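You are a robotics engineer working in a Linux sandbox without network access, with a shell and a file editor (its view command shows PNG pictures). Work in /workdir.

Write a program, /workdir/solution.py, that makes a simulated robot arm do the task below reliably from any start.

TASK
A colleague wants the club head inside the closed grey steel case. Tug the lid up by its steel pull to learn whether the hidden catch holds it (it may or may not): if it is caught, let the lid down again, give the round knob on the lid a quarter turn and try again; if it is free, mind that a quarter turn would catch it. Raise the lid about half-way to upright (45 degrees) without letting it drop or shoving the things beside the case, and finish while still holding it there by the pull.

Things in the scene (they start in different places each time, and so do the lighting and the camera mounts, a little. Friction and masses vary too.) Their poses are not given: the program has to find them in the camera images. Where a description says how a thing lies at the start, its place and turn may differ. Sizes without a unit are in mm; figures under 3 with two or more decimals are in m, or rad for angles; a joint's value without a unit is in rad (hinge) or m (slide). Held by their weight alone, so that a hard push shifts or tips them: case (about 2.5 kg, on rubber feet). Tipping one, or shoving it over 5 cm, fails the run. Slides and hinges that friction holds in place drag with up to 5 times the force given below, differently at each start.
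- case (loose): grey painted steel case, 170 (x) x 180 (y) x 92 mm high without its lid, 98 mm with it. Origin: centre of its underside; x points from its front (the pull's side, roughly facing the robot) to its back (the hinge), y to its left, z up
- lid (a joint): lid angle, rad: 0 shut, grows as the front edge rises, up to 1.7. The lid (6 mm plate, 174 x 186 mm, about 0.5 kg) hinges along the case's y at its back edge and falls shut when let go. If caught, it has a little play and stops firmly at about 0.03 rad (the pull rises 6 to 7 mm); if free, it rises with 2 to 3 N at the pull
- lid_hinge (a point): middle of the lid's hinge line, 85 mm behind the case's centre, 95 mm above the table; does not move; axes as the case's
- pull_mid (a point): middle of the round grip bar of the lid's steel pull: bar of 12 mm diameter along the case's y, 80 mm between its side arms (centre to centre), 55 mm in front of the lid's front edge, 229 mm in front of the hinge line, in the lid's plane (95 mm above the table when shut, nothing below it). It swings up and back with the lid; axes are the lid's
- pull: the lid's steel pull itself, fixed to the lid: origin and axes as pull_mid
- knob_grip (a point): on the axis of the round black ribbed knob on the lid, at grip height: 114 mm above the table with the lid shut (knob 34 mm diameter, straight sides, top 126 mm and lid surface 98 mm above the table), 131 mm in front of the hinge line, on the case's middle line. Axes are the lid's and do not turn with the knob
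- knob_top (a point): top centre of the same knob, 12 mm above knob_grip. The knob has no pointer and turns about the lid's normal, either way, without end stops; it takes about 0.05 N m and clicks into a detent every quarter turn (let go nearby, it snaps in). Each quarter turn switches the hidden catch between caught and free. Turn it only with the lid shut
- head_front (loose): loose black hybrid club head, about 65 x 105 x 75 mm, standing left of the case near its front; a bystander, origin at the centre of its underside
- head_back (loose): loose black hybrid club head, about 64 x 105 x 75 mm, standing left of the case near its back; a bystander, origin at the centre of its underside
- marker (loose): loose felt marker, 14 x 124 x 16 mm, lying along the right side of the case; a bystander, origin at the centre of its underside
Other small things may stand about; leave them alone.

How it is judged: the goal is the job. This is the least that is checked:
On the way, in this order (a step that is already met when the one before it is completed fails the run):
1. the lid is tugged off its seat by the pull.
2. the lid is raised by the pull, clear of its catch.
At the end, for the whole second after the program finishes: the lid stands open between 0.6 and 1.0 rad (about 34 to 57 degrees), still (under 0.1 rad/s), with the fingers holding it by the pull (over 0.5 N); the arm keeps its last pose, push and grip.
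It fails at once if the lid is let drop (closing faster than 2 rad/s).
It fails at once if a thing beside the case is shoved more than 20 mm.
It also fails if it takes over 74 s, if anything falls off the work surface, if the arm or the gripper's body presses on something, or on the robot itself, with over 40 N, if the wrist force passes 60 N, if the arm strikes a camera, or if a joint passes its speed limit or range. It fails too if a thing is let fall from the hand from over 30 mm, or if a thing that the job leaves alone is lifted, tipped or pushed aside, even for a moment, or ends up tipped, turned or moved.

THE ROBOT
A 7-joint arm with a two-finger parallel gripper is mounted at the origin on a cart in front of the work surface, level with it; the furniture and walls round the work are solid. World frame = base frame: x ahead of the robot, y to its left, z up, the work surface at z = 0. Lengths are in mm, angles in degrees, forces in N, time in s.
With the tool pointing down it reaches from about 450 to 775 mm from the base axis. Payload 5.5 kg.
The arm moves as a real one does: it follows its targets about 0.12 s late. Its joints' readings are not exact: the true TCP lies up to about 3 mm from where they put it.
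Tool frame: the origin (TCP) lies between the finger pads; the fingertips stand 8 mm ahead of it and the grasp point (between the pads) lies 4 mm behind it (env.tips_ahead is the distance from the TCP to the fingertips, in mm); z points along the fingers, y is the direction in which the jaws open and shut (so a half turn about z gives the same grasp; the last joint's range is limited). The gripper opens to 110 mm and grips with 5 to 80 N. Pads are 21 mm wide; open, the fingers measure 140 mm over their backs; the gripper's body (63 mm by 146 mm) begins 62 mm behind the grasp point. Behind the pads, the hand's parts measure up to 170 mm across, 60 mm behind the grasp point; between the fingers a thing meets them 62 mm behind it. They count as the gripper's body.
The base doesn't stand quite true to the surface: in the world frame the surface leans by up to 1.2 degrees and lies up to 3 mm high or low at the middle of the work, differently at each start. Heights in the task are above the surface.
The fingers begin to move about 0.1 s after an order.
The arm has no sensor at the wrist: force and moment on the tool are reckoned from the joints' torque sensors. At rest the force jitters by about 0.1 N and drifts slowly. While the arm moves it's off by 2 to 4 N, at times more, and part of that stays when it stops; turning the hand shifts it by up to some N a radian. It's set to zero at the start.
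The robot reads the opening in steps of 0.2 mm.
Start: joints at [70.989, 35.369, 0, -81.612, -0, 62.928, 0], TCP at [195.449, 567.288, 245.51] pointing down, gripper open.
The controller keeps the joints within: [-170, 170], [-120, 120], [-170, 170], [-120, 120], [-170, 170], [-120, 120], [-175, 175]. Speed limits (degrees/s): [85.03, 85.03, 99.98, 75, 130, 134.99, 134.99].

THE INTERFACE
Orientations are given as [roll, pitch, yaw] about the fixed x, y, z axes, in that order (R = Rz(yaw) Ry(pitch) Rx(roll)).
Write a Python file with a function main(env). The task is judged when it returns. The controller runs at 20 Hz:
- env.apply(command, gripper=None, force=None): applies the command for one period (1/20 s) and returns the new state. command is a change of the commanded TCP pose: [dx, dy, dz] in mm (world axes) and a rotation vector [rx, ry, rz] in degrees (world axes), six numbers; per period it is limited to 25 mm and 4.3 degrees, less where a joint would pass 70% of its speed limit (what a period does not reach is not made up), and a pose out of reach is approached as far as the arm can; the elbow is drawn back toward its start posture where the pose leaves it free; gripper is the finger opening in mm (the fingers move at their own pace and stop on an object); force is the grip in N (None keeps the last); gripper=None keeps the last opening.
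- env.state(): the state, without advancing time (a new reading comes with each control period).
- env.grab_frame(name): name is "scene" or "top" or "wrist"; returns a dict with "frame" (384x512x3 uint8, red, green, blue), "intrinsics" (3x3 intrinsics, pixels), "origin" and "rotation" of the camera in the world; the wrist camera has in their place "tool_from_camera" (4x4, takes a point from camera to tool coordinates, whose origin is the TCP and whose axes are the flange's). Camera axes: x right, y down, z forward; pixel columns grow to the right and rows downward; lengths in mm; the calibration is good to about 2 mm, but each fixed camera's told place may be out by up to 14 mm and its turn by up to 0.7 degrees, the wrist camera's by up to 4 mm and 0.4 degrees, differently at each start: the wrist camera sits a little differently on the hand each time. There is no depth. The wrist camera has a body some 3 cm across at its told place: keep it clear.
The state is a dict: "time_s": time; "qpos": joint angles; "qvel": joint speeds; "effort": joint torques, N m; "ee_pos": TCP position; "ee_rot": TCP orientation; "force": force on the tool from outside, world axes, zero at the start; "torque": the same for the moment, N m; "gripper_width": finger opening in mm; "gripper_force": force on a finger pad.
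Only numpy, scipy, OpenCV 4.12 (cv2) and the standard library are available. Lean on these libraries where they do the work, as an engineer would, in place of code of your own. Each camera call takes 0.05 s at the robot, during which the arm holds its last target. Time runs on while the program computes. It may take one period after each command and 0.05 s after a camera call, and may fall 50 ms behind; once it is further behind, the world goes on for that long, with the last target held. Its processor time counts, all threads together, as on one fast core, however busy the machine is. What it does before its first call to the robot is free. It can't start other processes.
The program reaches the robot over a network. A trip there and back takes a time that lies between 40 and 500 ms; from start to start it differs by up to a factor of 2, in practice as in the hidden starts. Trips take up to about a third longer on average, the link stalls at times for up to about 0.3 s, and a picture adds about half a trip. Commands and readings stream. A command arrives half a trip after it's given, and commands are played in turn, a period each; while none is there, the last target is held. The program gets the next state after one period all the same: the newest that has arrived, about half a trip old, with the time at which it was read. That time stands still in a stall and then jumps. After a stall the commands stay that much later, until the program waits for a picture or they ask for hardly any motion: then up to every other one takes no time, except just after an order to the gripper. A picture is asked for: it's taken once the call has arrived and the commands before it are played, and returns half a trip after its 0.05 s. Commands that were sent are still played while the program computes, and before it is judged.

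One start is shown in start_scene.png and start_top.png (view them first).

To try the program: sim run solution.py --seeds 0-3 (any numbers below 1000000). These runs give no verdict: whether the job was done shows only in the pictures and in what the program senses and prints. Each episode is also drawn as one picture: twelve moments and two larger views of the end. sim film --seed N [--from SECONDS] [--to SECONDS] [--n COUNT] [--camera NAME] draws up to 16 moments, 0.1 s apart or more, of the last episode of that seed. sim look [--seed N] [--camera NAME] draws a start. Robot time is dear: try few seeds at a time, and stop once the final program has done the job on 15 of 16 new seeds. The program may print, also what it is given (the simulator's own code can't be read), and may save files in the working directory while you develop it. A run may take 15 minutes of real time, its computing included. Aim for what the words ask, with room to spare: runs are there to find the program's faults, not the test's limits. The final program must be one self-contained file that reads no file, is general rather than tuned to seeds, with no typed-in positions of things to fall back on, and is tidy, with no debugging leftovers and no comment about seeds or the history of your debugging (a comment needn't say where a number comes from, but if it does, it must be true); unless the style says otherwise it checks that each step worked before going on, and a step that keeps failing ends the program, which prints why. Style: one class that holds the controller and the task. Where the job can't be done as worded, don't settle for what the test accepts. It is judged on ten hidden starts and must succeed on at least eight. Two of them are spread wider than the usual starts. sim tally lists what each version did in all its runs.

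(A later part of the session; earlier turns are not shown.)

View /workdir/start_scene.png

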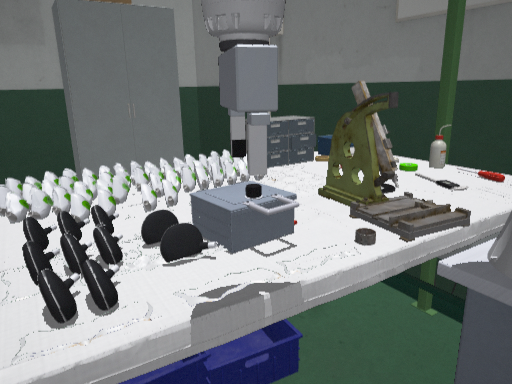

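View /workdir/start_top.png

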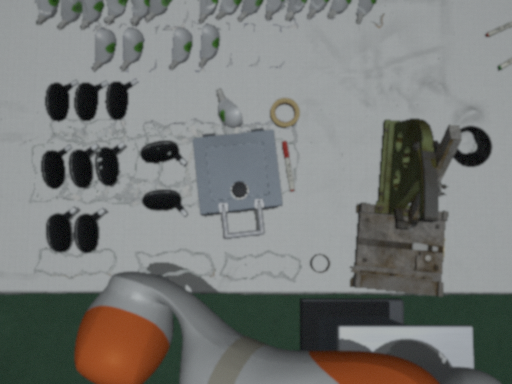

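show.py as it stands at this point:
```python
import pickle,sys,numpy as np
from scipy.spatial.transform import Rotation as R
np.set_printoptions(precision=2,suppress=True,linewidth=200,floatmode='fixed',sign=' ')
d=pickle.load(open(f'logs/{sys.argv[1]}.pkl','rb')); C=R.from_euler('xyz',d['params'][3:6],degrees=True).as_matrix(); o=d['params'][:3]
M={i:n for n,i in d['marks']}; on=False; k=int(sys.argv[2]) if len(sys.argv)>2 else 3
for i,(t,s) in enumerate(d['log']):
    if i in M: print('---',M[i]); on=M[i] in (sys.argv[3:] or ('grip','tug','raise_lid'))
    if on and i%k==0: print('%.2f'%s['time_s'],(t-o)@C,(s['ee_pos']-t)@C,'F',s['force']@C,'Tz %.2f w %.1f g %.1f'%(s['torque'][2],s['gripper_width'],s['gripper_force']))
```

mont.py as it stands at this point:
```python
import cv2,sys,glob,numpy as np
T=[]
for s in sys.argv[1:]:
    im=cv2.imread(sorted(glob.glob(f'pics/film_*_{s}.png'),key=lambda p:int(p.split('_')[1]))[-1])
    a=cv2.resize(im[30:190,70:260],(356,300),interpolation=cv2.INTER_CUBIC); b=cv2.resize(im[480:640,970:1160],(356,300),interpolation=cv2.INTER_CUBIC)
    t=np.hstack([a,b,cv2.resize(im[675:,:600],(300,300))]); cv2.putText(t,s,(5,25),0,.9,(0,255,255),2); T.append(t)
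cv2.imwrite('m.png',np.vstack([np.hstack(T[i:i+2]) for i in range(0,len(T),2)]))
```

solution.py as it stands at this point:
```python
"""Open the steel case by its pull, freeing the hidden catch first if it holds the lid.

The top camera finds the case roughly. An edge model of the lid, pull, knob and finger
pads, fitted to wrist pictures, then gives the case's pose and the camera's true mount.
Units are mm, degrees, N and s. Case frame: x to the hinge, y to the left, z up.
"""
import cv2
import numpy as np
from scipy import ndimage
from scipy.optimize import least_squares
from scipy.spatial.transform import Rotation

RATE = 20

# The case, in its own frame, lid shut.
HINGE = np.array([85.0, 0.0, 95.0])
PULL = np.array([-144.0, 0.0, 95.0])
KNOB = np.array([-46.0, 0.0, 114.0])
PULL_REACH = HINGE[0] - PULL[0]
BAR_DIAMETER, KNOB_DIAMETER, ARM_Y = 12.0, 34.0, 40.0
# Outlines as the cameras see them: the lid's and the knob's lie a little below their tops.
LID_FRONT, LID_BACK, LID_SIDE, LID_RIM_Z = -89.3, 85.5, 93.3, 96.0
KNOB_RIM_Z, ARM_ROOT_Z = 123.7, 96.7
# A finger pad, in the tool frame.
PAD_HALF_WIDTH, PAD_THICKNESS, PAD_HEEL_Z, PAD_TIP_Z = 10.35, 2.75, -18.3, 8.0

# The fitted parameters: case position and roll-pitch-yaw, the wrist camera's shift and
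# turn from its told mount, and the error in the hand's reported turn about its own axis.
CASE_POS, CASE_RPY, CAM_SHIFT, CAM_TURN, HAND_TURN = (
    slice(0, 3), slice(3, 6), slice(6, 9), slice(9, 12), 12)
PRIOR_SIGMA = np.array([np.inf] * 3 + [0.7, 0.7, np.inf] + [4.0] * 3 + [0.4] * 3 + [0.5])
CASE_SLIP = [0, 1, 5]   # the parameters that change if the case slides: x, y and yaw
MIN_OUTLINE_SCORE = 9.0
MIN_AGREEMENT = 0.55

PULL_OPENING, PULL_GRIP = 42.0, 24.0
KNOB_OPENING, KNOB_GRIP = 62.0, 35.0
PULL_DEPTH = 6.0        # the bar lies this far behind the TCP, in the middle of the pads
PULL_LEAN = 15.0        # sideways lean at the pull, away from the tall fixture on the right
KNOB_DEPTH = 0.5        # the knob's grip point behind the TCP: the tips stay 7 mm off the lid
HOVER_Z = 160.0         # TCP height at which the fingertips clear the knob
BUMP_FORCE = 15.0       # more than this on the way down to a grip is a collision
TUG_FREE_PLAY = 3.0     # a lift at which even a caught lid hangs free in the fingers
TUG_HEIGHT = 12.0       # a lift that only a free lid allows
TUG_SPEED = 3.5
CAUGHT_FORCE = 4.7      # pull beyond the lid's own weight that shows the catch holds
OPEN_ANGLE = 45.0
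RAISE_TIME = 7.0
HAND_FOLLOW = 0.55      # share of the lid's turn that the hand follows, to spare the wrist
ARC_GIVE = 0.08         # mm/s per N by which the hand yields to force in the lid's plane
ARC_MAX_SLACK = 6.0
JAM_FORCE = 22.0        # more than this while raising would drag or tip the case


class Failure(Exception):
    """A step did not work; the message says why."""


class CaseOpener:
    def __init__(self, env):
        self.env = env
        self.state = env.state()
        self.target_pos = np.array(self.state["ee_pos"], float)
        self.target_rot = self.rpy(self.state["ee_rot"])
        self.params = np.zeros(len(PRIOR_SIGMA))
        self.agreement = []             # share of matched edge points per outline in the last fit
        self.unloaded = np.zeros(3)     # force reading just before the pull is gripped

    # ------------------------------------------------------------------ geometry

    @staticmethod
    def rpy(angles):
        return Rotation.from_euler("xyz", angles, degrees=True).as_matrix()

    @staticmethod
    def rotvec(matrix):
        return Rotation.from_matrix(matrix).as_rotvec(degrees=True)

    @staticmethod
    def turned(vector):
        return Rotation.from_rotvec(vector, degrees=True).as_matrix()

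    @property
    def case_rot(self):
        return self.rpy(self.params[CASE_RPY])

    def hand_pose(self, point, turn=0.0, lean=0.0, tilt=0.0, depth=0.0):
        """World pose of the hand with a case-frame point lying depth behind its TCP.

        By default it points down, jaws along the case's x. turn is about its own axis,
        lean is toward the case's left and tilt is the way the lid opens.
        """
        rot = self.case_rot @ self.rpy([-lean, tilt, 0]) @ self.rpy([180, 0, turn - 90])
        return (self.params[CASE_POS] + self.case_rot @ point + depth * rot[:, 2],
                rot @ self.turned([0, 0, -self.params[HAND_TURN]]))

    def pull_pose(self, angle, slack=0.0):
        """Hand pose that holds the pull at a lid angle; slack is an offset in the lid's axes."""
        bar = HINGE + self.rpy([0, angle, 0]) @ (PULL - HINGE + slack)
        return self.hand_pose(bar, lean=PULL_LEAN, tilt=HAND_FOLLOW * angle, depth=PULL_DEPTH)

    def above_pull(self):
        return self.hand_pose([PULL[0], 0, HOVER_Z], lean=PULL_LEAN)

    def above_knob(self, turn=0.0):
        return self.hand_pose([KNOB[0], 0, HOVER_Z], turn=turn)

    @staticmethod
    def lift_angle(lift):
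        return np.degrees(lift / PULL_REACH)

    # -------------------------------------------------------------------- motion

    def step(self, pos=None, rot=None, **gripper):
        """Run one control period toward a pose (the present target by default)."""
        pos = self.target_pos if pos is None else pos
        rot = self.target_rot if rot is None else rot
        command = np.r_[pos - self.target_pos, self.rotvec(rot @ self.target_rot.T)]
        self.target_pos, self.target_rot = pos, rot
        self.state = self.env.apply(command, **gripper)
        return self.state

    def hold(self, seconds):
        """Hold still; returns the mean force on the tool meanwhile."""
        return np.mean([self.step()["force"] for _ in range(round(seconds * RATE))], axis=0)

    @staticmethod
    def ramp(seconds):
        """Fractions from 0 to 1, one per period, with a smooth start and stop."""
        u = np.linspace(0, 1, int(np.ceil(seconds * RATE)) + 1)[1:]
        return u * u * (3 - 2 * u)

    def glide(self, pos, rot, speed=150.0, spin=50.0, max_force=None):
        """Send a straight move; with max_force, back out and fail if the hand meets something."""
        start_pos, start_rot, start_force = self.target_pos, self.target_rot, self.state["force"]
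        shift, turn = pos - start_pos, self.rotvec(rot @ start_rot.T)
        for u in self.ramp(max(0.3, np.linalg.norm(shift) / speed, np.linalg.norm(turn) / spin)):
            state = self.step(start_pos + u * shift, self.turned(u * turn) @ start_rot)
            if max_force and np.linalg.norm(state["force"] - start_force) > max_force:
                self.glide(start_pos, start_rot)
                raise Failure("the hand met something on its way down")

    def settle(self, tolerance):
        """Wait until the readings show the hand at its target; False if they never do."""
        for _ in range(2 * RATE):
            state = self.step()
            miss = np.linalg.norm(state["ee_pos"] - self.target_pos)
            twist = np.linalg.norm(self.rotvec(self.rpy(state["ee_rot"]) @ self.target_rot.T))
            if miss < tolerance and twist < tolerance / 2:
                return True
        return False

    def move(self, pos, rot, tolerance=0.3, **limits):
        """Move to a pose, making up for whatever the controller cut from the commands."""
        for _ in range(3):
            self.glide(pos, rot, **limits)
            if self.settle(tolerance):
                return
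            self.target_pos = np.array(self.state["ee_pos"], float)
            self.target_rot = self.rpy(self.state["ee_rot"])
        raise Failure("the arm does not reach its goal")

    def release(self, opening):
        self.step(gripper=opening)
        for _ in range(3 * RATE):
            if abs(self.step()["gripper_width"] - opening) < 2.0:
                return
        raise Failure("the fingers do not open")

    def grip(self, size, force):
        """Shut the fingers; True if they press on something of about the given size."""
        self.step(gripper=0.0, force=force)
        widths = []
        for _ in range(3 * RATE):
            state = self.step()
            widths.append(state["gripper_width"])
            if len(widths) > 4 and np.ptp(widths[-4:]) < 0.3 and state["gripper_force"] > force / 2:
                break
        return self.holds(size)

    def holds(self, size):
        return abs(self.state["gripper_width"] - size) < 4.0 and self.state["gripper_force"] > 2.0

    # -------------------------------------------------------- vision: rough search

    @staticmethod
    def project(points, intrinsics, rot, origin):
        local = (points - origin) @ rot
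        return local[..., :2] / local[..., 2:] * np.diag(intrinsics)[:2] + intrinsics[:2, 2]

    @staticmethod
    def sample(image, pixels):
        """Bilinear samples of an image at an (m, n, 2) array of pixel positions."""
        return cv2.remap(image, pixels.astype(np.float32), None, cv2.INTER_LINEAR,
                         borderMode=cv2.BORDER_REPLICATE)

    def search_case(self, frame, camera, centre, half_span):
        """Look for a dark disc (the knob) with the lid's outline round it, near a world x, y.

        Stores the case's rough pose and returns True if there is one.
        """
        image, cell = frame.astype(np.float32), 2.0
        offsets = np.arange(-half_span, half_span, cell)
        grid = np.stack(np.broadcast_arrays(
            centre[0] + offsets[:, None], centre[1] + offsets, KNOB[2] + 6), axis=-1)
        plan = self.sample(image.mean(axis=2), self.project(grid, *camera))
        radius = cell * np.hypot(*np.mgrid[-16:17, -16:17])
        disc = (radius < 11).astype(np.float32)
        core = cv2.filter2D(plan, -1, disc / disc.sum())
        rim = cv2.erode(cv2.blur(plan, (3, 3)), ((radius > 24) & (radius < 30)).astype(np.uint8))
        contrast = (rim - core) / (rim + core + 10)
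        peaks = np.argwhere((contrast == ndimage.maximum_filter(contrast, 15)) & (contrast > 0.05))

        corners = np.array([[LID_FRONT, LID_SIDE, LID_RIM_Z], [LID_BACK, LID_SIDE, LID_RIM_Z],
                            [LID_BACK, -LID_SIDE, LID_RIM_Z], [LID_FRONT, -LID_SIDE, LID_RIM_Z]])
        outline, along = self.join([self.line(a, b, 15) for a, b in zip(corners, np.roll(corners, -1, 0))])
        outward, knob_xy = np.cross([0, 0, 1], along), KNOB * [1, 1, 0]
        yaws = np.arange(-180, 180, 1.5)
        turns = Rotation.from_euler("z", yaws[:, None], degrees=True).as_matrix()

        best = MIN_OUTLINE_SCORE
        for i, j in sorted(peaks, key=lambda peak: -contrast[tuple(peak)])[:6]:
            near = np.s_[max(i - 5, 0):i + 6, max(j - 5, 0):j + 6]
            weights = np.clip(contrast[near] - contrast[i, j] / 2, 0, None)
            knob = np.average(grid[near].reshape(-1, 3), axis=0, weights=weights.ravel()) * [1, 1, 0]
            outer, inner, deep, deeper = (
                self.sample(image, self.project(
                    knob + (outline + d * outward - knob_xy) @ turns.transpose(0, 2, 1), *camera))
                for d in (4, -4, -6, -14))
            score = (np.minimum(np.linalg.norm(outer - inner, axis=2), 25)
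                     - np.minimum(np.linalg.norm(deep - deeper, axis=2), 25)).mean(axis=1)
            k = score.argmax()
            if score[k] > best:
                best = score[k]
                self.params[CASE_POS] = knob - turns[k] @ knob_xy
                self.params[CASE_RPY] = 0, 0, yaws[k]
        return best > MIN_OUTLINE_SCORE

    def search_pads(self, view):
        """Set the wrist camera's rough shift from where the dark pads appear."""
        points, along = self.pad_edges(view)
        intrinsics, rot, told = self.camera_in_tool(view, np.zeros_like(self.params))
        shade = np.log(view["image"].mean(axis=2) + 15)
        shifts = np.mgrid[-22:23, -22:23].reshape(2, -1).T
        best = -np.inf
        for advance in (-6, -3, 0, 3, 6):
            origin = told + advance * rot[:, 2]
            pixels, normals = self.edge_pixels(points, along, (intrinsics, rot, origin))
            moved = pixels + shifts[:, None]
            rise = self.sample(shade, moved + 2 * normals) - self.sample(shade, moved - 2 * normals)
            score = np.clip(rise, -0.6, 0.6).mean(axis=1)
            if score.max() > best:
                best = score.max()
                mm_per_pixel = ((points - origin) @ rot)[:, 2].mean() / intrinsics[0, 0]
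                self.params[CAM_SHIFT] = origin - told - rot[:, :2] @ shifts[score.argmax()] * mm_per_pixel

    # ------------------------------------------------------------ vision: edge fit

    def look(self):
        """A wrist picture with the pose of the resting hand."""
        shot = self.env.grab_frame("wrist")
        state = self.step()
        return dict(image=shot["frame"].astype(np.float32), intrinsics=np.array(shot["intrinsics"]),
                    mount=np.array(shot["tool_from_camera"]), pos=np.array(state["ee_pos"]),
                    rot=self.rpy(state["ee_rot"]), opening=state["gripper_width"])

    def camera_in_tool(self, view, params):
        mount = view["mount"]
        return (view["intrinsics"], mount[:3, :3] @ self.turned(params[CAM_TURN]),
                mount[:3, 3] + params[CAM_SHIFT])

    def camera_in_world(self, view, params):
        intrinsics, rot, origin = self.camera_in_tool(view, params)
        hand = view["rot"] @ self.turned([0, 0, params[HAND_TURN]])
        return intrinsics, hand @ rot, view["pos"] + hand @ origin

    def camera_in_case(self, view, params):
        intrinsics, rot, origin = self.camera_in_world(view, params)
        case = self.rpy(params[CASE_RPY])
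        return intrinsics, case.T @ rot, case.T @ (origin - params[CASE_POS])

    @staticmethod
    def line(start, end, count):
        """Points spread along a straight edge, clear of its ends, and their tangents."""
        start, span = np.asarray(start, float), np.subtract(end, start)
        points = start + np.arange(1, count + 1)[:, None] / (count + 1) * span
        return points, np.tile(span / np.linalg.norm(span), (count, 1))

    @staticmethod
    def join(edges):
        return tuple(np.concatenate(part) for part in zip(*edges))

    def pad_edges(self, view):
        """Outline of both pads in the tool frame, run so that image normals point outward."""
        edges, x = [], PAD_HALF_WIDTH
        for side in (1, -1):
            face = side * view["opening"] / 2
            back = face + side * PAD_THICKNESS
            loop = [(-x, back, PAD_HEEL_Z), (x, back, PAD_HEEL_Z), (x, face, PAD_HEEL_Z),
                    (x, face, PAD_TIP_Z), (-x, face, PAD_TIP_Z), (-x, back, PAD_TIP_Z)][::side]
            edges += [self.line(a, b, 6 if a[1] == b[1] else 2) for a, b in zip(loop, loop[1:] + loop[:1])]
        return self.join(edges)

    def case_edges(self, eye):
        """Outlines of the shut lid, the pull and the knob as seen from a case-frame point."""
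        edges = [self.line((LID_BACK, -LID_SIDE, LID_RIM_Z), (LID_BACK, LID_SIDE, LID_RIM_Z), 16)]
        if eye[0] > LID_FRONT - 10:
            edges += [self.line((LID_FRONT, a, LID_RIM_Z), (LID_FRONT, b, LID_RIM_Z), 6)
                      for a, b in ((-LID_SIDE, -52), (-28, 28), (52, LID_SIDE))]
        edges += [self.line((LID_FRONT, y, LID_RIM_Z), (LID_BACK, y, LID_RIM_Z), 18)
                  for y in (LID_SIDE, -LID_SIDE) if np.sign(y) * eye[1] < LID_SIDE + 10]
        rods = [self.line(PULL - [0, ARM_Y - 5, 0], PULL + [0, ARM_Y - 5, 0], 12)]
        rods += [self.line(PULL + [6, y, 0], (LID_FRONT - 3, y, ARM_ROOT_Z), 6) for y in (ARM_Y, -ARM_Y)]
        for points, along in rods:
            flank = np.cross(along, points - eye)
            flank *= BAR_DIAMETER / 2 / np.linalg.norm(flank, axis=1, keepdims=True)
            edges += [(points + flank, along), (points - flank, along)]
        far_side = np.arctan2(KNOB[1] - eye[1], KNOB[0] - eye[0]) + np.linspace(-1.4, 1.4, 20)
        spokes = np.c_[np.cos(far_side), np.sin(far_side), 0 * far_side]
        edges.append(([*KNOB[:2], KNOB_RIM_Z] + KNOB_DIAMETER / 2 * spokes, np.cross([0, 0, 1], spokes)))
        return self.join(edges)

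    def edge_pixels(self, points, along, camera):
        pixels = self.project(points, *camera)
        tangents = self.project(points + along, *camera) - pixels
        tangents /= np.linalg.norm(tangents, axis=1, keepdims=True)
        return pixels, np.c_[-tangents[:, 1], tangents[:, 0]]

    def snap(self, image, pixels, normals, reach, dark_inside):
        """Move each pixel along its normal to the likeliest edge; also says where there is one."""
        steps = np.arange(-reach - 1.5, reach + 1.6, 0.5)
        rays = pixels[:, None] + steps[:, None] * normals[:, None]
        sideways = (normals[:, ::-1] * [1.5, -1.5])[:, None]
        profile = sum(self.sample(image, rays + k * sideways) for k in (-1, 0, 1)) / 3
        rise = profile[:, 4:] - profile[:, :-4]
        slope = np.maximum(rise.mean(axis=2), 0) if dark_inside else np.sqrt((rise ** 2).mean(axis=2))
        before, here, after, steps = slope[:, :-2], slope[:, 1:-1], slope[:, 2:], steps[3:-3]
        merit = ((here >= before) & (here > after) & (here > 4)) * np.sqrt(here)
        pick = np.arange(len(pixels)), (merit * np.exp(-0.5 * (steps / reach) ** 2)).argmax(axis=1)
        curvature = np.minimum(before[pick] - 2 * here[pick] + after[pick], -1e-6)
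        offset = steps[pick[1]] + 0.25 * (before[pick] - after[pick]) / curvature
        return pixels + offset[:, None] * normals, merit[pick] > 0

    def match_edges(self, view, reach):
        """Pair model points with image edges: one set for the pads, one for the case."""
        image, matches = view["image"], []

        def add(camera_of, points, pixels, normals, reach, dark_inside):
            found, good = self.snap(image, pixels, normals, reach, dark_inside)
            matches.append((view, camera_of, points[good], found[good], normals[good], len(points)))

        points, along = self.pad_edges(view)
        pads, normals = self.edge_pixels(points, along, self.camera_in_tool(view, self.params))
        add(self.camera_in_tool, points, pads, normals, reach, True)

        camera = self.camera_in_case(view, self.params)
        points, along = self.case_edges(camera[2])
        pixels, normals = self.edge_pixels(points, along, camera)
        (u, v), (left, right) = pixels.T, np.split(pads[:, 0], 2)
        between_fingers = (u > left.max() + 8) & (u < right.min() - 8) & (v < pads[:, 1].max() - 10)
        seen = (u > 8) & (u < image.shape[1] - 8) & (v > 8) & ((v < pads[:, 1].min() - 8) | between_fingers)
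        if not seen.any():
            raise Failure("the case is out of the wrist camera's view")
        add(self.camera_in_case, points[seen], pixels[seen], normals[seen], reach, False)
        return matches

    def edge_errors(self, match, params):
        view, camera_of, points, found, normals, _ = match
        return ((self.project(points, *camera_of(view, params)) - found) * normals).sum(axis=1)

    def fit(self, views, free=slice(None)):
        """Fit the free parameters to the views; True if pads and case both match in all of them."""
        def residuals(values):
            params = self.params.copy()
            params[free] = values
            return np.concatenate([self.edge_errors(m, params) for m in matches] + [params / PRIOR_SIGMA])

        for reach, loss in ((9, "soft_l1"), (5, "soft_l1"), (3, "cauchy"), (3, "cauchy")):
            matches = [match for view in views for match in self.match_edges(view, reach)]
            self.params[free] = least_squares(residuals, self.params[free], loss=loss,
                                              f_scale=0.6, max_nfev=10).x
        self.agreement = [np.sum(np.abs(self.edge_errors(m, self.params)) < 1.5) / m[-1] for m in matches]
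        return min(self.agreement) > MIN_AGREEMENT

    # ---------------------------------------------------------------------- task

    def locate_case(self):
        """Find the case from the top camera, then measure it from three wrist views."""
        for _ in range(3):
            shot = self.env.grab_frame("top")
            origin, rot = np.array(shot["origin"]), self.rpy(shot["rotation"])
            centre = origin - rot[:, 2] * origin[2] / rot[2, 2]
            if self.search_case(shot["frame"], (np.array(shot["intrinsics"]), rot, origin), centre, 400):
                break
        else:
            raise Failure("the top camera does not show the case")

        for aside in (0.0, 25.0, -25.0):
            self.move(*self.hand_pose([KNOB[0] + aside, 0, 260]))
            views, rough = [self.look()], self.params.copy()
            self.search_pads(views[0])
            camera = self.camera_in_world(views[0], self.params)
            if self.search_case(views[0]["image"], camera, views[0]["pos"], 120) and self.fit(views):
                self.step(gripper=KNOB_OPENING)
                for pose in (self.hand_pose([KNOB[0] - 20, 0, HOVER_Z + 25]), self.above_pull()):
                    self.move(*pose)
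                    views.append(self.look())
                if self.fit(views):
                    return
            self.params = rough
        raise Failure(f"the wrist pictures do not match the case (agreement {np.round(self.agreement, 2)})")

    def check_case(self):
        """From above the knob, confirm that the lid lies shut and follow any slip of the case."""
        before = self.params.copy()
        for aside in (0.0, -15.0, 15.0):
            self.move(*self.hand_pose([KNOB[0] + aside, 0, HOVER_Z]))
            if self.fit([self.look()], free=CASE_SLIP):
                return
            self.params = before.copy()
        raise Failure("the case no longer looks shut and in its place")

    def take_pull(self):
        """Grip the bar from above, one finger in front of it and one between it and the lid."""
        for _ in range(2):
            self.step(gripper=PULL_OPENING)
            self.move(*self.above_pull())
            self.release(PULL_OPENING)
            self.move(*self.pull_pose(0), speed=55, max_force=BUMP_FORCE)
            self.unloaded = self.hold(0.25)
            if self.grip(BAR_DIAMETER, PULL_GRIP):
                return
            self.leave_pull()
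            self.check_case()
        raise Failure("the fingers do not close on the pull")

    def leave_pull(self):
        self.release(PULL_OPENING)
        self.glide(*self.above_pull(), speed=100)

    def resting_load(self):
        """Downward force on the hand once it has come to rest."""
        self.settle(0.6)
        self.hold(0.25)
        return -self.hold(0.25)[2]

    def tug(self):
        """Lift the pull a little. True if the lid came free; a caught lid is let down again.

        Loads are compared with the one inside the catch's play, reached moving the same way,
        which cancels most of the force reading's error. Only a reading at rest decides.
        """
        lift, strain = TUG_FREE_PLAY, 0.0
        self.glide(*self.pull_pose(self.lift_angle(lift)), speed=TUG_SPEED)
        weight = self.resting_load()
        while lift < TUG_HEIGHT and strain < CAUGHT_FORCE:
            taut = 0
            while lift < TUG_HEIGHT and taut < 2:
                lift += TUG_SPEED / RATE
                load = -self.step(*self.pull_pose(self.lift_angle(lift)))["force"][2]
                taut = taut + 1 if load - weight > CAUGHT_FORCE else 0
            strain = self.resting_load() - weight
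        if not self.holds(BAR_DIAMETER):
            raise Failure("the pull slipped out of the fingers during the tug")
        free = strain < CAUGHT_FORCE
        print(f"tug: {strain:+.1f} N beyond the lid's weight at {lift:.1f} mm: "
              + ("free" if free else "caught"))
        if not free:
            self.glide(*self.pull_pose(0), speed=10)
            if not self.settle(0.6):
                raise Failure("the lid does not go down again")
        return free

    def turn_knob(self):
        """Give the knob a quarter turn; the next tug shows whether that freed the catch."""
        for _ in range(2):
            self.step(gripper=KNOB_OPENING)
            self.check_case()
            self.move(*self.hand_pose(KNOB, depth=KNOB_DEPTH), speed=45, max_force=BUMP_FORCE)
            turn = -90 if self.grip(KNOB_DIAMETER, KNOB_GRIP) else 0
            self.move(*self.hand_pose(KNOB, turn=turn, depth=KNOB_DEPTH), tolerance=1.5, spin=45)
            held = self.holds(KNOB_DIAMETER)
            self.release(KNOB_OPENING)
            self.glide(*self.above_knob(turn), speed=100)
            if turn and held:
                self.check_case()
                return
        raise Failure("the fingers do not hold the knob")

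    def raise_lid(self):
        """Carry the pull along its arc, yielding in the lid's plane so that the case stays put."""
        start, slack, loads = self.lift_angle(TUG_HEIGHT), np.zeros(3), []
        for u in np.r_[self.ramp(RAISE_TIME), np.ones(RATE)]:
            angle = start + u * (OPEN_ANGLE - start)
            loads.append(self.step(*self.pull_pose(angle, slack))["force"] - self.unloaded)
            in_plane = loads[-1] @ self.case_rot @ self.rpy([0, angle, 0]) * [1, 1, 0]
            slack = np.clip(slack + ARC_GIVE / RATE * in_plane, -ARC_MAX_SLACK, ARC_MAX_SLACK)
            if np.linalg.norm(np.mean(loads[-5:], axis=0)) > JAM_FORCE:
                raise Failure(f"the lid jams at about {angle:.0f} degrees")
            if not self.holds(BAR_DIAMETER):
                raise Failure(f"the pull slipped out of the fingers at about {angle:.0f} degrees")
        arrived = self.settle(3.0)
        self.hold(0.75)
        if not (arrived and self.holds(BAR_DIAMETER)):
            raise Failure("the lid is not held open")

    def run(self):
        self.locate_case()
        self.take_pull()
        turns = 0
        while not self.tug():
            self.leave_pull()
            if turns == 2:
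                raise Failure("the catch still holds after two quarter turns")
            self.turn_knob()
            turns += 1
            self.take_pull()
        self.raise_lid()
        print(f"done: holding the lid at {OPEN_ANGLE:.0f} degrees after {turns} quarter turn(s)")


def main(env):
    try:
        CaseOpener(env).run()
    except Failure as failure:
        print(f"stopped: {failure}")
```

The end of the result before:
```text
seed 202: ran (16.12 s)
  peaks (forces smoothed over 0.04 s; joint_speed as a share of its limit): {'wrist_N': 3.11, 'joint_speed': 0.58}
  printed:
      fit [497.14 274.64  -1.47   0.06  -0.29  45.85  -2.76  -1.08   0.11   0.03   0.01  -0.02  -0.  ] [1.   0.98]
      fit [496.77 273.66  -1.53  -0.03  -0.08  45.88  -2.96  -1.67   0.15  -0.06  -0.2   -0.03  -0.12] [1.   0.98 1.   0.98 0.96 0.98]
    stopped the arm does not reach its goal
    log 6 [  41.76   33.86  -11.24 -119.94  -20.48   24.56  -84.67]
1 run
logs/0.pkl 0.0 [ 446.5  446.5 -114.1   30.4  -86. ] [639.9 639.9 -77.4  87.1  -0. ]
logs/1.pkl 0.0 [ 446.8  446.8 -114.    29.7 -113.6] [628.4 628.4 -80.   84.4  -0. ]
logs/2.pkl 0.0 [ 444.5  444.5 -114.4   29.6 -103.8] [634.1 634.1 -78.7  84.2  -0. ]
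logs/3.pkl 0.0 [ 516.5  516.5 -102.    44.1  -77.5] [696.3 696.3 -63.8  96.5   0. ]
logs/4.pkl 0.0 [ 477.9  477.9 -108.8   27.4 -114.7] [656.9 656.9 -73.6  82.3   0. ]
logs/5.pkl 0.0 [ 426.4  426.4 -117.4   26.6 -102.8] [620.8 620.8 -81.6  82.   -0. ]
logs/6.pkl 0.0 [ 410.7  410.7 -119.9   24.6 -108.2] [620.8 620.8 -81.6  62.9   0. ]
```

```bash
cd /workdir; python3 - <<'E'
s=open('solution.py').read()
def rep(a,b):
    global s
    assert s.count(a)==1,(a,s.count(a)); s=s.replace(a,b)
rep("RATE = 20\n","""RATE = 20
SHOULDER = np.array([0.0, 0.0, 360.0])
WRIST_TO_TCP = 275.5
MIN_WRIST_REACH = 435.0     # shoulder to wrist; the elbow meets its limit at 410
""")
rep("PULL_LEAN = 15.0        # sideways lean at the pull, away from the tall fixture on the right\n",
"""# The hand's (lean, tilt) at the shut lid's pull, best first. Leaning left keeps it away from
# the tall fixture on the right; tilting over the lid, as far as the knob allows, adds reach.
PULL_POSTURES = [(15, 0), (15, 4), (15, 8), (15, 12), (10, 12), (5, 12), (0, 12), (-5, 12), (-10, 12)]
""")
rep("HAND_FOLLOW = 0.55      # share of the lid's turn that the hand follows, to spare the wrist\n",
"OPEN_TILT = 25.0        # the hand follows only part of the lid's turn, to spare the wrist\n")
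rep("        self.unloaded = np.zeros(3) ","        self.lean, self.tilt = PULL_POSTURES[0]\n        self.unloaded = np.zeros(3) ")
rep("        return self.hand_pose(bar, lean=PULL_LEAN, tilt=HAND_FOLLOW * angle, depth=PULL_DEPTH)\n",
"""        tilt = self.tilt + (OPEN_TILT - self.tilt) * angle / OPEN_ANGLE
        return self.hand_pose(bar, lean=self.lean, tilt=tilt, depth=PULL_DEPTH)

    def choose_posture(self):
        \"\"\"Take the best posture at the pull that leaves the elbow room, or else the roomiest.\"\"\"
        def reach(posture):
            pos, rot = self.hand_pose(PULL, lean=posture[0], tilt=posture[1], depth=PULL_DEPTH)
            return min(np.linalg.norm(pos - WRIST_TO_TCP * rot[:, 2] - SHOULDER), MIN_WRIST_REACH)

        self.lean, self.tilt = max(PULL_POSTURES, key=reach)
""")
rep("lean=PULL_LEAN)","lean=self.lean, tilt=self.tilt)")
rep("                self.step(gripper=KNOB_OPENING)\n                for pose","                self.choose_posture()\n                self.step(gripper=KNOB_OPENING)\n                for pose")
open('solution.py','w').write(s)
E
python3 - <<'E'
import numpy as np
from solution import *
class E:
    def state(s): return dict(ee_pos=[0,0,0],ee_rot=[0,0,0])
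c=CaseOpener(E())
for r in (510,540,567,600,660,700):
  for dy in (-40,-20,0,24,40):
    az=np.radians(29); c.params[:6]=r*np.cos(az),r*np.sin(az),0,0,0,29+dy; c.choose_posture()
    D=lambda p:np.linalg.norm(p[0]-275.5*p[1][:,2]-SHOULDER)
    print(r,dy,(c.lean,c.tilt),[round(D(p)) for p in (c.pull_pose(0),c.above_pull(),c.hand_pose(KNOB),c.pull_pose(45))])
E
cat solution.py devtail.py > dev.py; sim run dev.py --seeds 202; sim film --seed 202 --from 8 --to 16 --n 4
```

```text
510 -40 (15, 0) [468, 474, 477, 596]
510 -20 (15, 8) [445, 451, 468, 583]
510 0 (15, 12) [426, 432, 465, 563]
510 24 (-5, 12) [443, 449, 469, 570]
510 40 (0, 12) [446, 452, 477, 557]
540 -40 (15, 0) [496, 502, 506, 625]
540 -20 (15, 0) [444, 449, 498, 612]
540 0 (15, 8) [438, 443, 495, 592]
540 24 (10, 12) [440, 445, 499, 573]
540 40 (10, 12) [442, 447, 506, 557]
567 -40 (15, 0) [522, 528, 533, 652]
567 -20 (15, 0) [470, 475, 525, 638]
567 0 (15, 4) [447, 452, 522, 619]
567 24 (15, 8) [441, 445, 526, 589]
567 40 (15, 8) [440, 444, 533, 568]
600 -40 (15, 0) [554, 559, 566, 684]
600 -20 (15, 0) [502, 507, 558, 670]
600 0 (15, 0) [461, 466, 555, 651]
600 24 (15, 0) [440, 444, 559, 621]
600 40 (15, 0) [447, 450, 566, 600]
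660 -40 (15, 0) [612, 617, 626, 743]
660 -20 (15, 0) [560, 565, 618, 729]
660 0 (15, 0) [521, 525, 615, 709]
660 24 (15, 0) [500, 504, 619, 679]
660 40 (15, 0) [506, 510, 626, 658]
700 -40 (15, 0) [651, 656, 666, 782]
700 -20 (15, 0) [600, 604, 658, 768]
700 0 (15, 0) [560, 564, 655, 748]
700 24 (15, 0) [540, 544, 659, 718]
700 40 (15, 0) [546, 549, 666, 697]
seed 202: ran (23.86 s)
  peaks (forces smoothed over 0.04 s; joint_speed as a share of its limit): {'wrist_N': 6.38, 'joint_speed': 0.45}
  printed:
      fit [497.14 274.64  -1.47   0.06  -0.29  45.85  -2.76  -1.08   0.11   0.03   0.01  -0.02  -0.  ] [1.   0.98]
      fit [496.75 273.67  -1.54  -0.    -0.11  45.86  -2.97  -1.71   0.15  -0.06  -0.21  -0.02  -0.11] [1.   0.98 1.   0.98 0.98 0.98]
    tug: +0.1 N beyond the lid's weight at 12.1 mm: free
    done: holding the lid at 45 degrees after 0 quarter turn(s)
    log 7 [ 42.35  35.52  -8.89 -86.63 -14.73  79.84 -99.55]
seed 202 drawn, picture: /workdir/pics/film_30_202.png
1 run
picture: /workdir/pics/part_0_202.png
```

```bash
cd /workdir; (cat solution.py devtail.py; echo "PULL_POSTURES=[(15,12)]") > dev.py; sim run dev.py --seeds 3 | grep -v drawn; python3 show.py 8 6 take_pull grip release | head -30; sim film --seed 3 --from 9 --to 12 --n 4
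```

```text
seed 3: ran (40.42 s, 0.12 s of it while the program computed)
  peaks (forces smoothed over 0.04 s; joint_speed as a share of its limit): {'wrist_N': 10.2, 'joint_speed': 0.46}
  printed:
      fit [519.1  280.68  -0.51  -0.54  -1.33  46.52   0.71   1.26   2.95   0.1    0.19  -0.02   0.  ] [1.   0.96]
      fit [518.87 280.27  -0.54  -0.67  -1.2   46.56   0.68   1.02   2.94   0.1    0.1    0.01  -0.1 ] [1.   0.99 1.   0.95 1.   1.  ]
    tug: +7.3 N beyond the lid's weight at 7.4 mm: caught
      fit [518.7  280.28  -0.54  -0.67  -1.2   46.52   0.68   1.02   2.94   0.1    0.1    0.01  -0.1 ] [1.   0.96]
      fit [518.62 280.31  -0.54  -0.67  -1.2   46.56   0.68   1.02   2.94   0.1    0.1    0.01  -0.1 ] [1.   0.96]
    tug: +0.6 N beyond the lid's weight at 12.1 mm: free
    done: holding the lid at 45 degrees after 1 quarter turn(s)
    log 8 [  42.29   36.71   -9.37  -84.52  -15.08   79.3  -100.22]
1 run
--- take_pull
5.76 [-143.80   -0.32  159.77] [ 0.02 -0.04 -0.08] F [-0.18  0.95 -1.99] Tz -0.02 w 62.0 g 0.0
--- release
6.05 [-143.86   -0.22  159.99] [ 0.02 -0.02 -0.06] F [-0.12  1.32 -2.18] Tz -0.02 w 42.1 g 0.0
6.36 [-143.98   -0.37  153.16] [ 0.13  0.11  5.59] F [-0.19  1.14 -1.56] Tz -0.01 w 42.1 g 0.0
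6.66 [-144.33   -0.82  132.75] [  0.26   0.25  12.09] F [-1.28  1.36  0.19] Tz -0.06 w 42.1 g 0.0
6.95 [-144.73   -1.34  108.87] [  0.27   0.29  13.61] F [-2.41  1.16 -1.72] Tz -0.15 w 42.1 g 0.0
7.25 [-145.02   -1.71   91.93] [ 0.15  0.18  8.57] F [-1.56 -0.12 -1.41] Tz -0.09 w 42.1 g 0.0
7.55 [-145.07   -1.77   89.33] [-0.01  0.04  0.92] F [-2.04  0.88 -2.35] Tz -0.13 w 42.1 g 0.0
7.86 [-145.07   -1.77   89.33] [-0.01 -0.00  0.00] F [-1.71  0.68 -1.46] Tz -0.11 w 42.1 g 0.0
--- grip
8.15 [-145.07   -1.77   89.33] [-0.00  0.00 -0.00] F [-1.72  0.45 -1.59] Tz -0.10 w 27.8 g 0.0
--- tug
--- release
12.65 [-145.07   -1.77   89.33] [-0.13 -0.02  0.03] F [-2.76  1.30 -1.27] Tz -0.15 w 11.4 g 24.0
12.95 [-145.01   -1.69   92.76] [-0.06 -0.09 -3.43] F [-1.57  1.57 -2.39] Tz -0.12 w 41.9 g 0.0
13.26 [-144.41   -0.92  128.19] [ -0.42  -0.47 -21.72] F [-3.05  0.97 -3.91] Tz -0.17 w 42.1 g 0.0
13.55 [-143.88   -0.24  159.09] [ -0.13  -0.36 -14.64] F [-0.69  1.39 -2.15] Tz -0.05 w 42.1 g 0.0
--- turn_knob
--- check_case
--- grip
16.38 [-45.97  -0.05 113.50] [-0.01 -0.01  0.02] F [-2.16  0.93 -0.42] Tz -0.09 w 62.0 g 0.0
16.69 [-45.97  -0.05 113.50] [ 0.02 -0.00  0.00] F [-2.08  1.03 -0.70] Tz -0.10 w 33.4 g 35.0
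16.99 [-45.97  -0.05 113.50] [ 0.04  0.07  0.00] F [-0.79  2.36 -0.54] Tz -0.02 w 33.4 g 35.0
17.28 [-45.97  -0.05 113.50] [ 0.01  0.08 -0.01] F [-0.75  1.17 -0.69] Tz 0.03 w 33.4 g 35.0
17.59 [-45.97  -0.05 113.50] [-0.01  0.08 -0.03] F [-0.10  0.94 -0.71] Tz 0.03 w 33.4 g 35.0
17.89 [-45.97  -0.05 113.50] [-0.04  0.09 -0.05] F [-0.03  0.61 -0.95] Tz 0.01 w 33.4 g 35.0
18.19 [-45.97  -0.05 113.50] [-0.05  0.09 -0.05] F [-1.22 -1.93 -1.73] Tz 0.11 w 33.4 g 35.0
18.48 [-45.97  -0.05 113.50] [-0.04  0.08 -0.05] F [-0.98 -0.12 -3.15] Tz 0.04 w 33.4 g 35.0
18.78 [-45.97  -0.05 113.50] [-0.08 -0.00 -0.06] F [-0.36 -0.27 -3.47] Tz -0.01 w 33.4 g 35.0
picture: /workdir/pics/part_1_3.png
```

```bash
cd /workdir; for r in 300-303 304-307; do sim run solution.py --seeds $r | grep -v -e drawn -e printed; done; python3 mont.py 300 301 302 303 304 305 306 307
```

View /workdir/m.png

```text
seed 300: ran (23.47 s, 0.22 s of it while the program computed)
  peaks (forces smoothed over 0.04 s; joint_speed as a share of its limit): {'wrist_N': 5.23, 'joint_speed': 0.44}
    tug: +1.5 N beyond the lid's weight at 12.1 mm: free
    done: holding the lid at 45 degrees after 0 quarter turn(s)
seed 301: ran (23.12 s, 0.06 s of it while the program computed)
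  peaks (forces smoothed over 0.04 s; joint_speed as a share of its limit): {'wrist_N': 4.18, 'joint_speed': 0.5}
    tug: +1.2 N beyond the lid's weight at 12.1 mm: free
    done: holding the lid at 45 degrees after 0 quarter turn(s)
seed 302: ran (23.58 s, 0.23 s of it while the program computed)
  peaks (forces smoothed over 0.04 s; joint_speed as a share of its limit): {'wrist_N': 4.45, 'joint_speed': 0.48}
    tug: -0.6 N beyond the lid's weight at 12.1 mm: free
    done: holding the lid at 45 degrees after 0 quarter turn(s)
seed 303: ran (41.3 s, 0.1 s of it while the program computed)
  peaks (forces smoothed over 0.04 s; joint_speed as a share of its limit): {'wrist_N': 13.05, 'joint_speed': 0.48}
    tug: +7.4 N beyond the lid's weight at 7.5 mm: caught
    tug: +1.6 N beyond the lid's weight at 12.1 mm: free
    done: holding the lid at 45 degrees after 1 quarter turn(s)
4 run
seed 304: ran (24.01 s, 0.12 s of it while the program computed)
  peaks (forces smoothed over 0.04 s; joint_speed as a share of its limit): {'wrist_N': 5.73, 'joint_speed': 0.5}
    tug: +0.2 N beyond the lid's weight at 12.1 mm: free
    done: holding the lid at 45 degrees after 0 quarter turn(s)
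seed 305: ran (41.74 s, 0.1 s of it while the program computed)
  peaks (forces smoothed over 0.04 s; joint_speed as a share of its limit): {'wrist_N': 12.09, 'joint_speed': 0.64}
    tug: +7.6 N beyond the lid's weight at 7.9 mm: caught
    tug: +0.3 N beyond the lid's weight at 12.1 mm: free
    done: holding the lid at 45 degrees after 1 quarter turn(s)
seed 306: ran (41.06 s, 0.12 s of it while the program computed)
  peaks (forces smoothed over 0.04 s; joint_speed as a share of its limit): {'wrist_N': 10.78, 'joint_speed': 0.48}
    tug: +6.5 N beyond the lid's weight at 7.4 mm: caught
    tug: +1.3 N beyond the lid's weight at 12.1 mm: free
    done: holding the lid at 45 degrees after 1 quarter turn(s)
seed 307: ran (23.33 s, 0.1 s of it while the program computed)
  peaks (forces smoothed over 0.04 s; joint_speed as a share of its limit): {'wrist_N': 4.43, 'joint_speed': 0.46}
    tug: +1.1 N beyond the lid's weight at 12.1 mm: free
    done: holding the lid at 45 degrees after 0 quarter turn(s)
4 run
```

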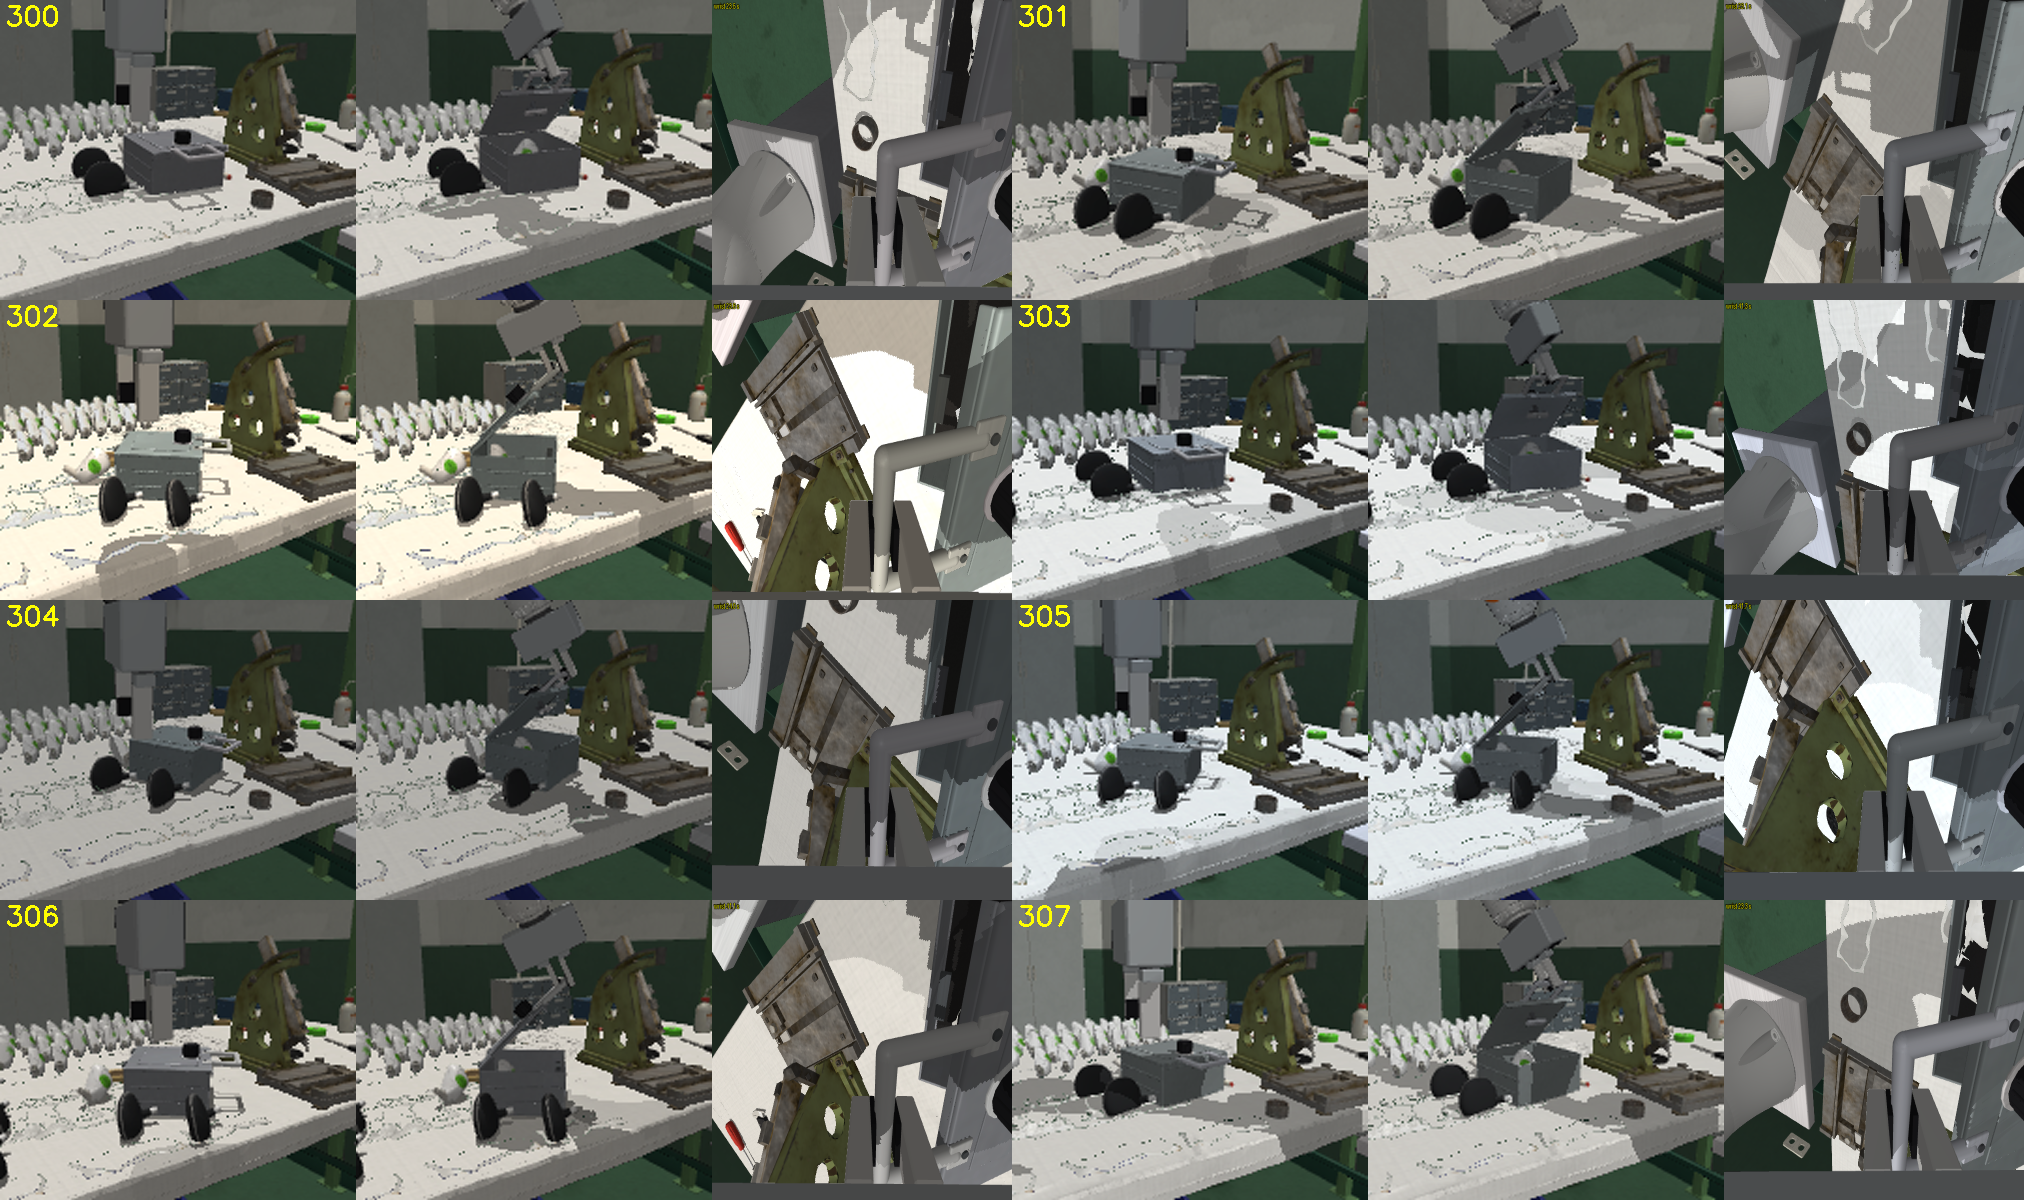

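```bash
cd /workdir; for r in 308-311 312-315; do sim run solution.py --seeds $r | grep -v -e drawn -e printed; done; python3 mont.py 308 309 310 311 312 313 314 315; sim tally; grep -n -i -e seed -e debug -e open\( solution.py
```

View /workdir/m.png

```text
seed 308: ran (39.9 s, 0.1 s of it while the program computed)
  peaks (forces smoothed over 0.04 s; joint_speed as a share of its limit): {'wrist_N': 11.39, 'joint_speed': 0.48}
    tug: +7.7 N beyond the lid's weight at 7.2 mm: caught
    tug: +0.7 N beyond the lid's weight at 12.1 mm: free
    done: holding the lid at 45 degrees after 1 quarter turn(s)
seed 309: ran (23.11 s)
  peaks (forces smoothed over 0.04 s; joint_speed as a share of its limit): {'wrist_N': 5.37, 'joint_speed': 0.43}
    tug: +0.7 N beyond the lid's weight at 12.1 mm: free
    done: holding the lid at 45 degrees after 0 quarter turn(s)
seed 310: ran (23.99 s, 0.23 s of it while the program computed)
  peaks (forces smoothed over 0.04 s; joint_speed as a share of its limit): {'wrist_N': 5.52, 'joint_speed': 0.54}
    tug: +1.1 N beyond the lid's weight at 12.1 mm: free
    done: holding the lid at 45 degrees after 0 quarter turn(s)
seed 311: ran (22.77 s, 0.11 s of it while the program computed)
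  peaks (forces smoothed over 0.04 s; joint_speed as a share of its limit): {'wrist_N': 5.02, 'joint_speed': 0.49}
    tug: +1.5 N beyond the lid's weight at 12.1 mm: free
    done: holding the lid at 45 degrees after 0 quarter turn(s)
4 run
seed 312: ran (41.11 s, 0.82 s of it while the program computed)
  peaks (forces smoothed over 0.04 s; joint_speed as a share of its limit): {'wrist_N': 11.27, 'joint_speed': 0.49}
    tug: +7.6 N beyond the lid's weight at 7.2 mm: caught
    tug: +1.2 N beyond the lid's weight at 12.1 mm: free
    done: holding the lid at 45 degrees after 1 quarter turn(s)
seed 313: ran (41.72 s, 0.58 s of it while the program computed)
  peaks (forces smoothed over 0.04 s; joint_speed as a share of its limit): {'wrist_N': 10.52, 'joint_speed': 0.46}
    tug: +7.1 N beyond the lid's weight at 7.4 mm: caught
    tug: +0.7 N beyond the lid's weight at 12.1 mm: free
    done: holding the lid at 45 degrees after 1 quarter turn(s)
seed 314: ran (23.01 s, 0.16 s of it while the program computed)
  peaks (forces smoothed over 0.04 s; joint_speed as a share of its limit): {'wrist_N': 4.98, 'joint_speed': 0.51}
    tug: -0.1 N beyond the lid's weight at 12.1 mm: free
    done: holding the lid at 45 degrees after 0 quarter turn(s)
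seed 315: ran (23.74 s, 0.72 s of it while the program computed)
  peaks (forces smoothed over 0.04 s; joint_speed as a share of its limit): {'wrist_N': 5.06, 'joint_speed': 0.44}
    tug: +1.0 N beyond the lid's weight at 12.1 mm: free
    done: holding the lid at 45 degrees after 0 quarter turn(s)
4 run
version 1, probe.py: 2 runs, on seeds 0-1; peak wrist force 0 N, highest fall 0 mm, largest shift of a thing to be left alone 0 mm
version 2, probe2.py: 4 runs, on seeds 2-5; peak wrist force 3 N, highest fall 0 mm, largest shift of a thing to be left alone 0 mm
version 3, dev.py: 2 runs, on seeds 2-3; peak wrist force 13 N, highest fall 0 mm, largest shift of a thing to be left alone 0 mm
version 4, dev.py: 4 runs, on seeds 4-7; peak wrist force 12 N, highest fall 0 mm, largest shift of a thing to be left alone 0 mm
version 5, solution.py: 8 runs, on seeds 100-107; peak wrist force 11 N, highest fall 0 mm, largest shift of a thing to be left alone 0 mm
version 6, solution.py: 8 runs, on seeds 200-207; peak wrist force 12 N, highest fall 0 mm, largest shift of a thing to be left alone 0 mm
version 7, dev.py: 1 runs, on seeds 202; peak wrist force 3 N, highest fall 0 mm, largest shift of a thing to be left alone 0 mm
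version 8, dev.py: 1 runs, on seeds 202; peak wrist force 6 N, highest fall 0 mm, largest shift of a thing to be left alone 0 mm
version 9, dev.py: 1 runs, on seeds 3; peak wrist force 10 N, highest fall 0 mm, largest shift of a thing to be left alone 0 mm
version 10, solution.py as it stands: 16 runs, on seeds 300-315; peak wrist force 13 N, highest fall 0 mm, largest shift of a thing to be left alone 0 mm
```

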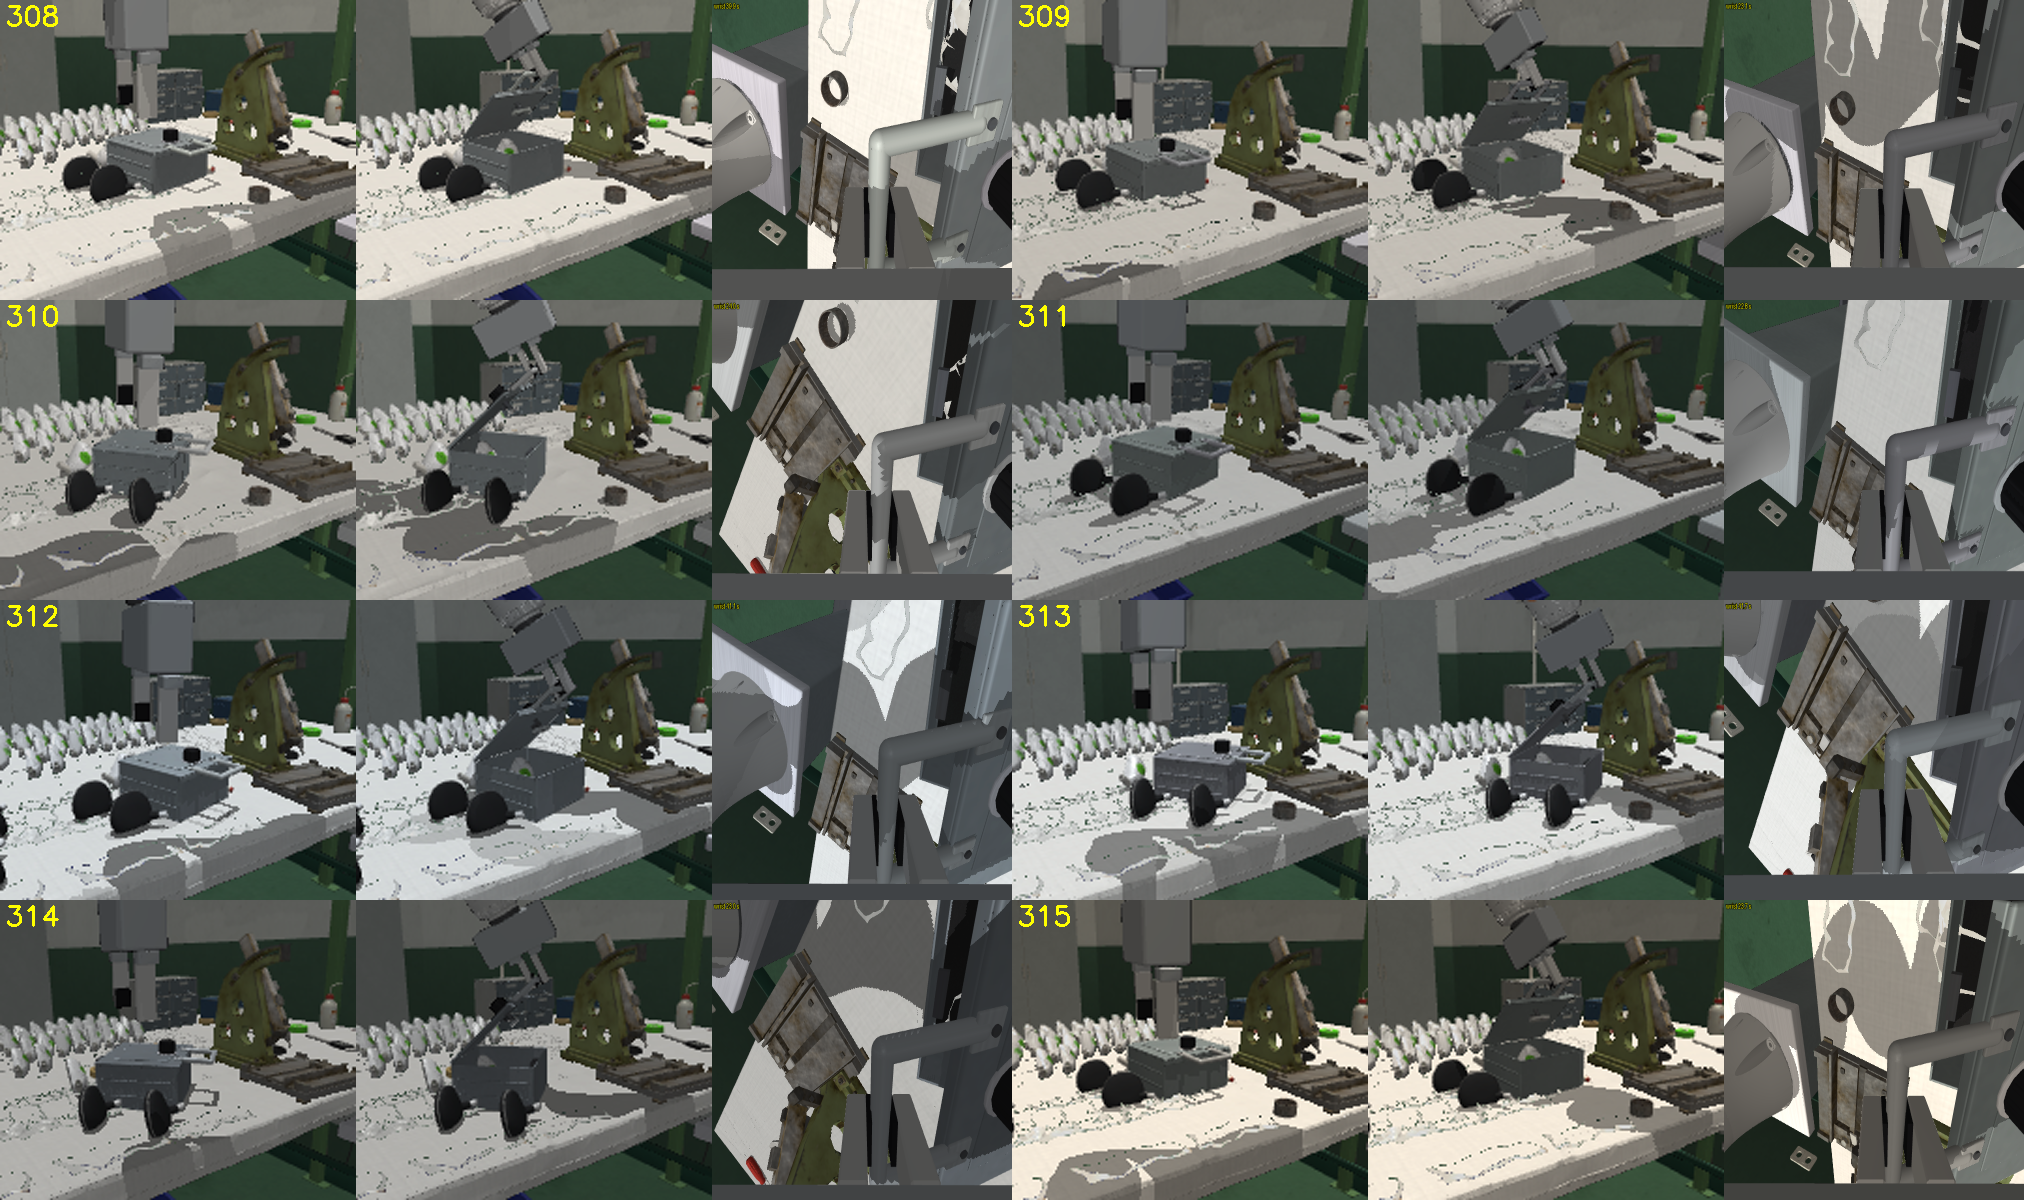

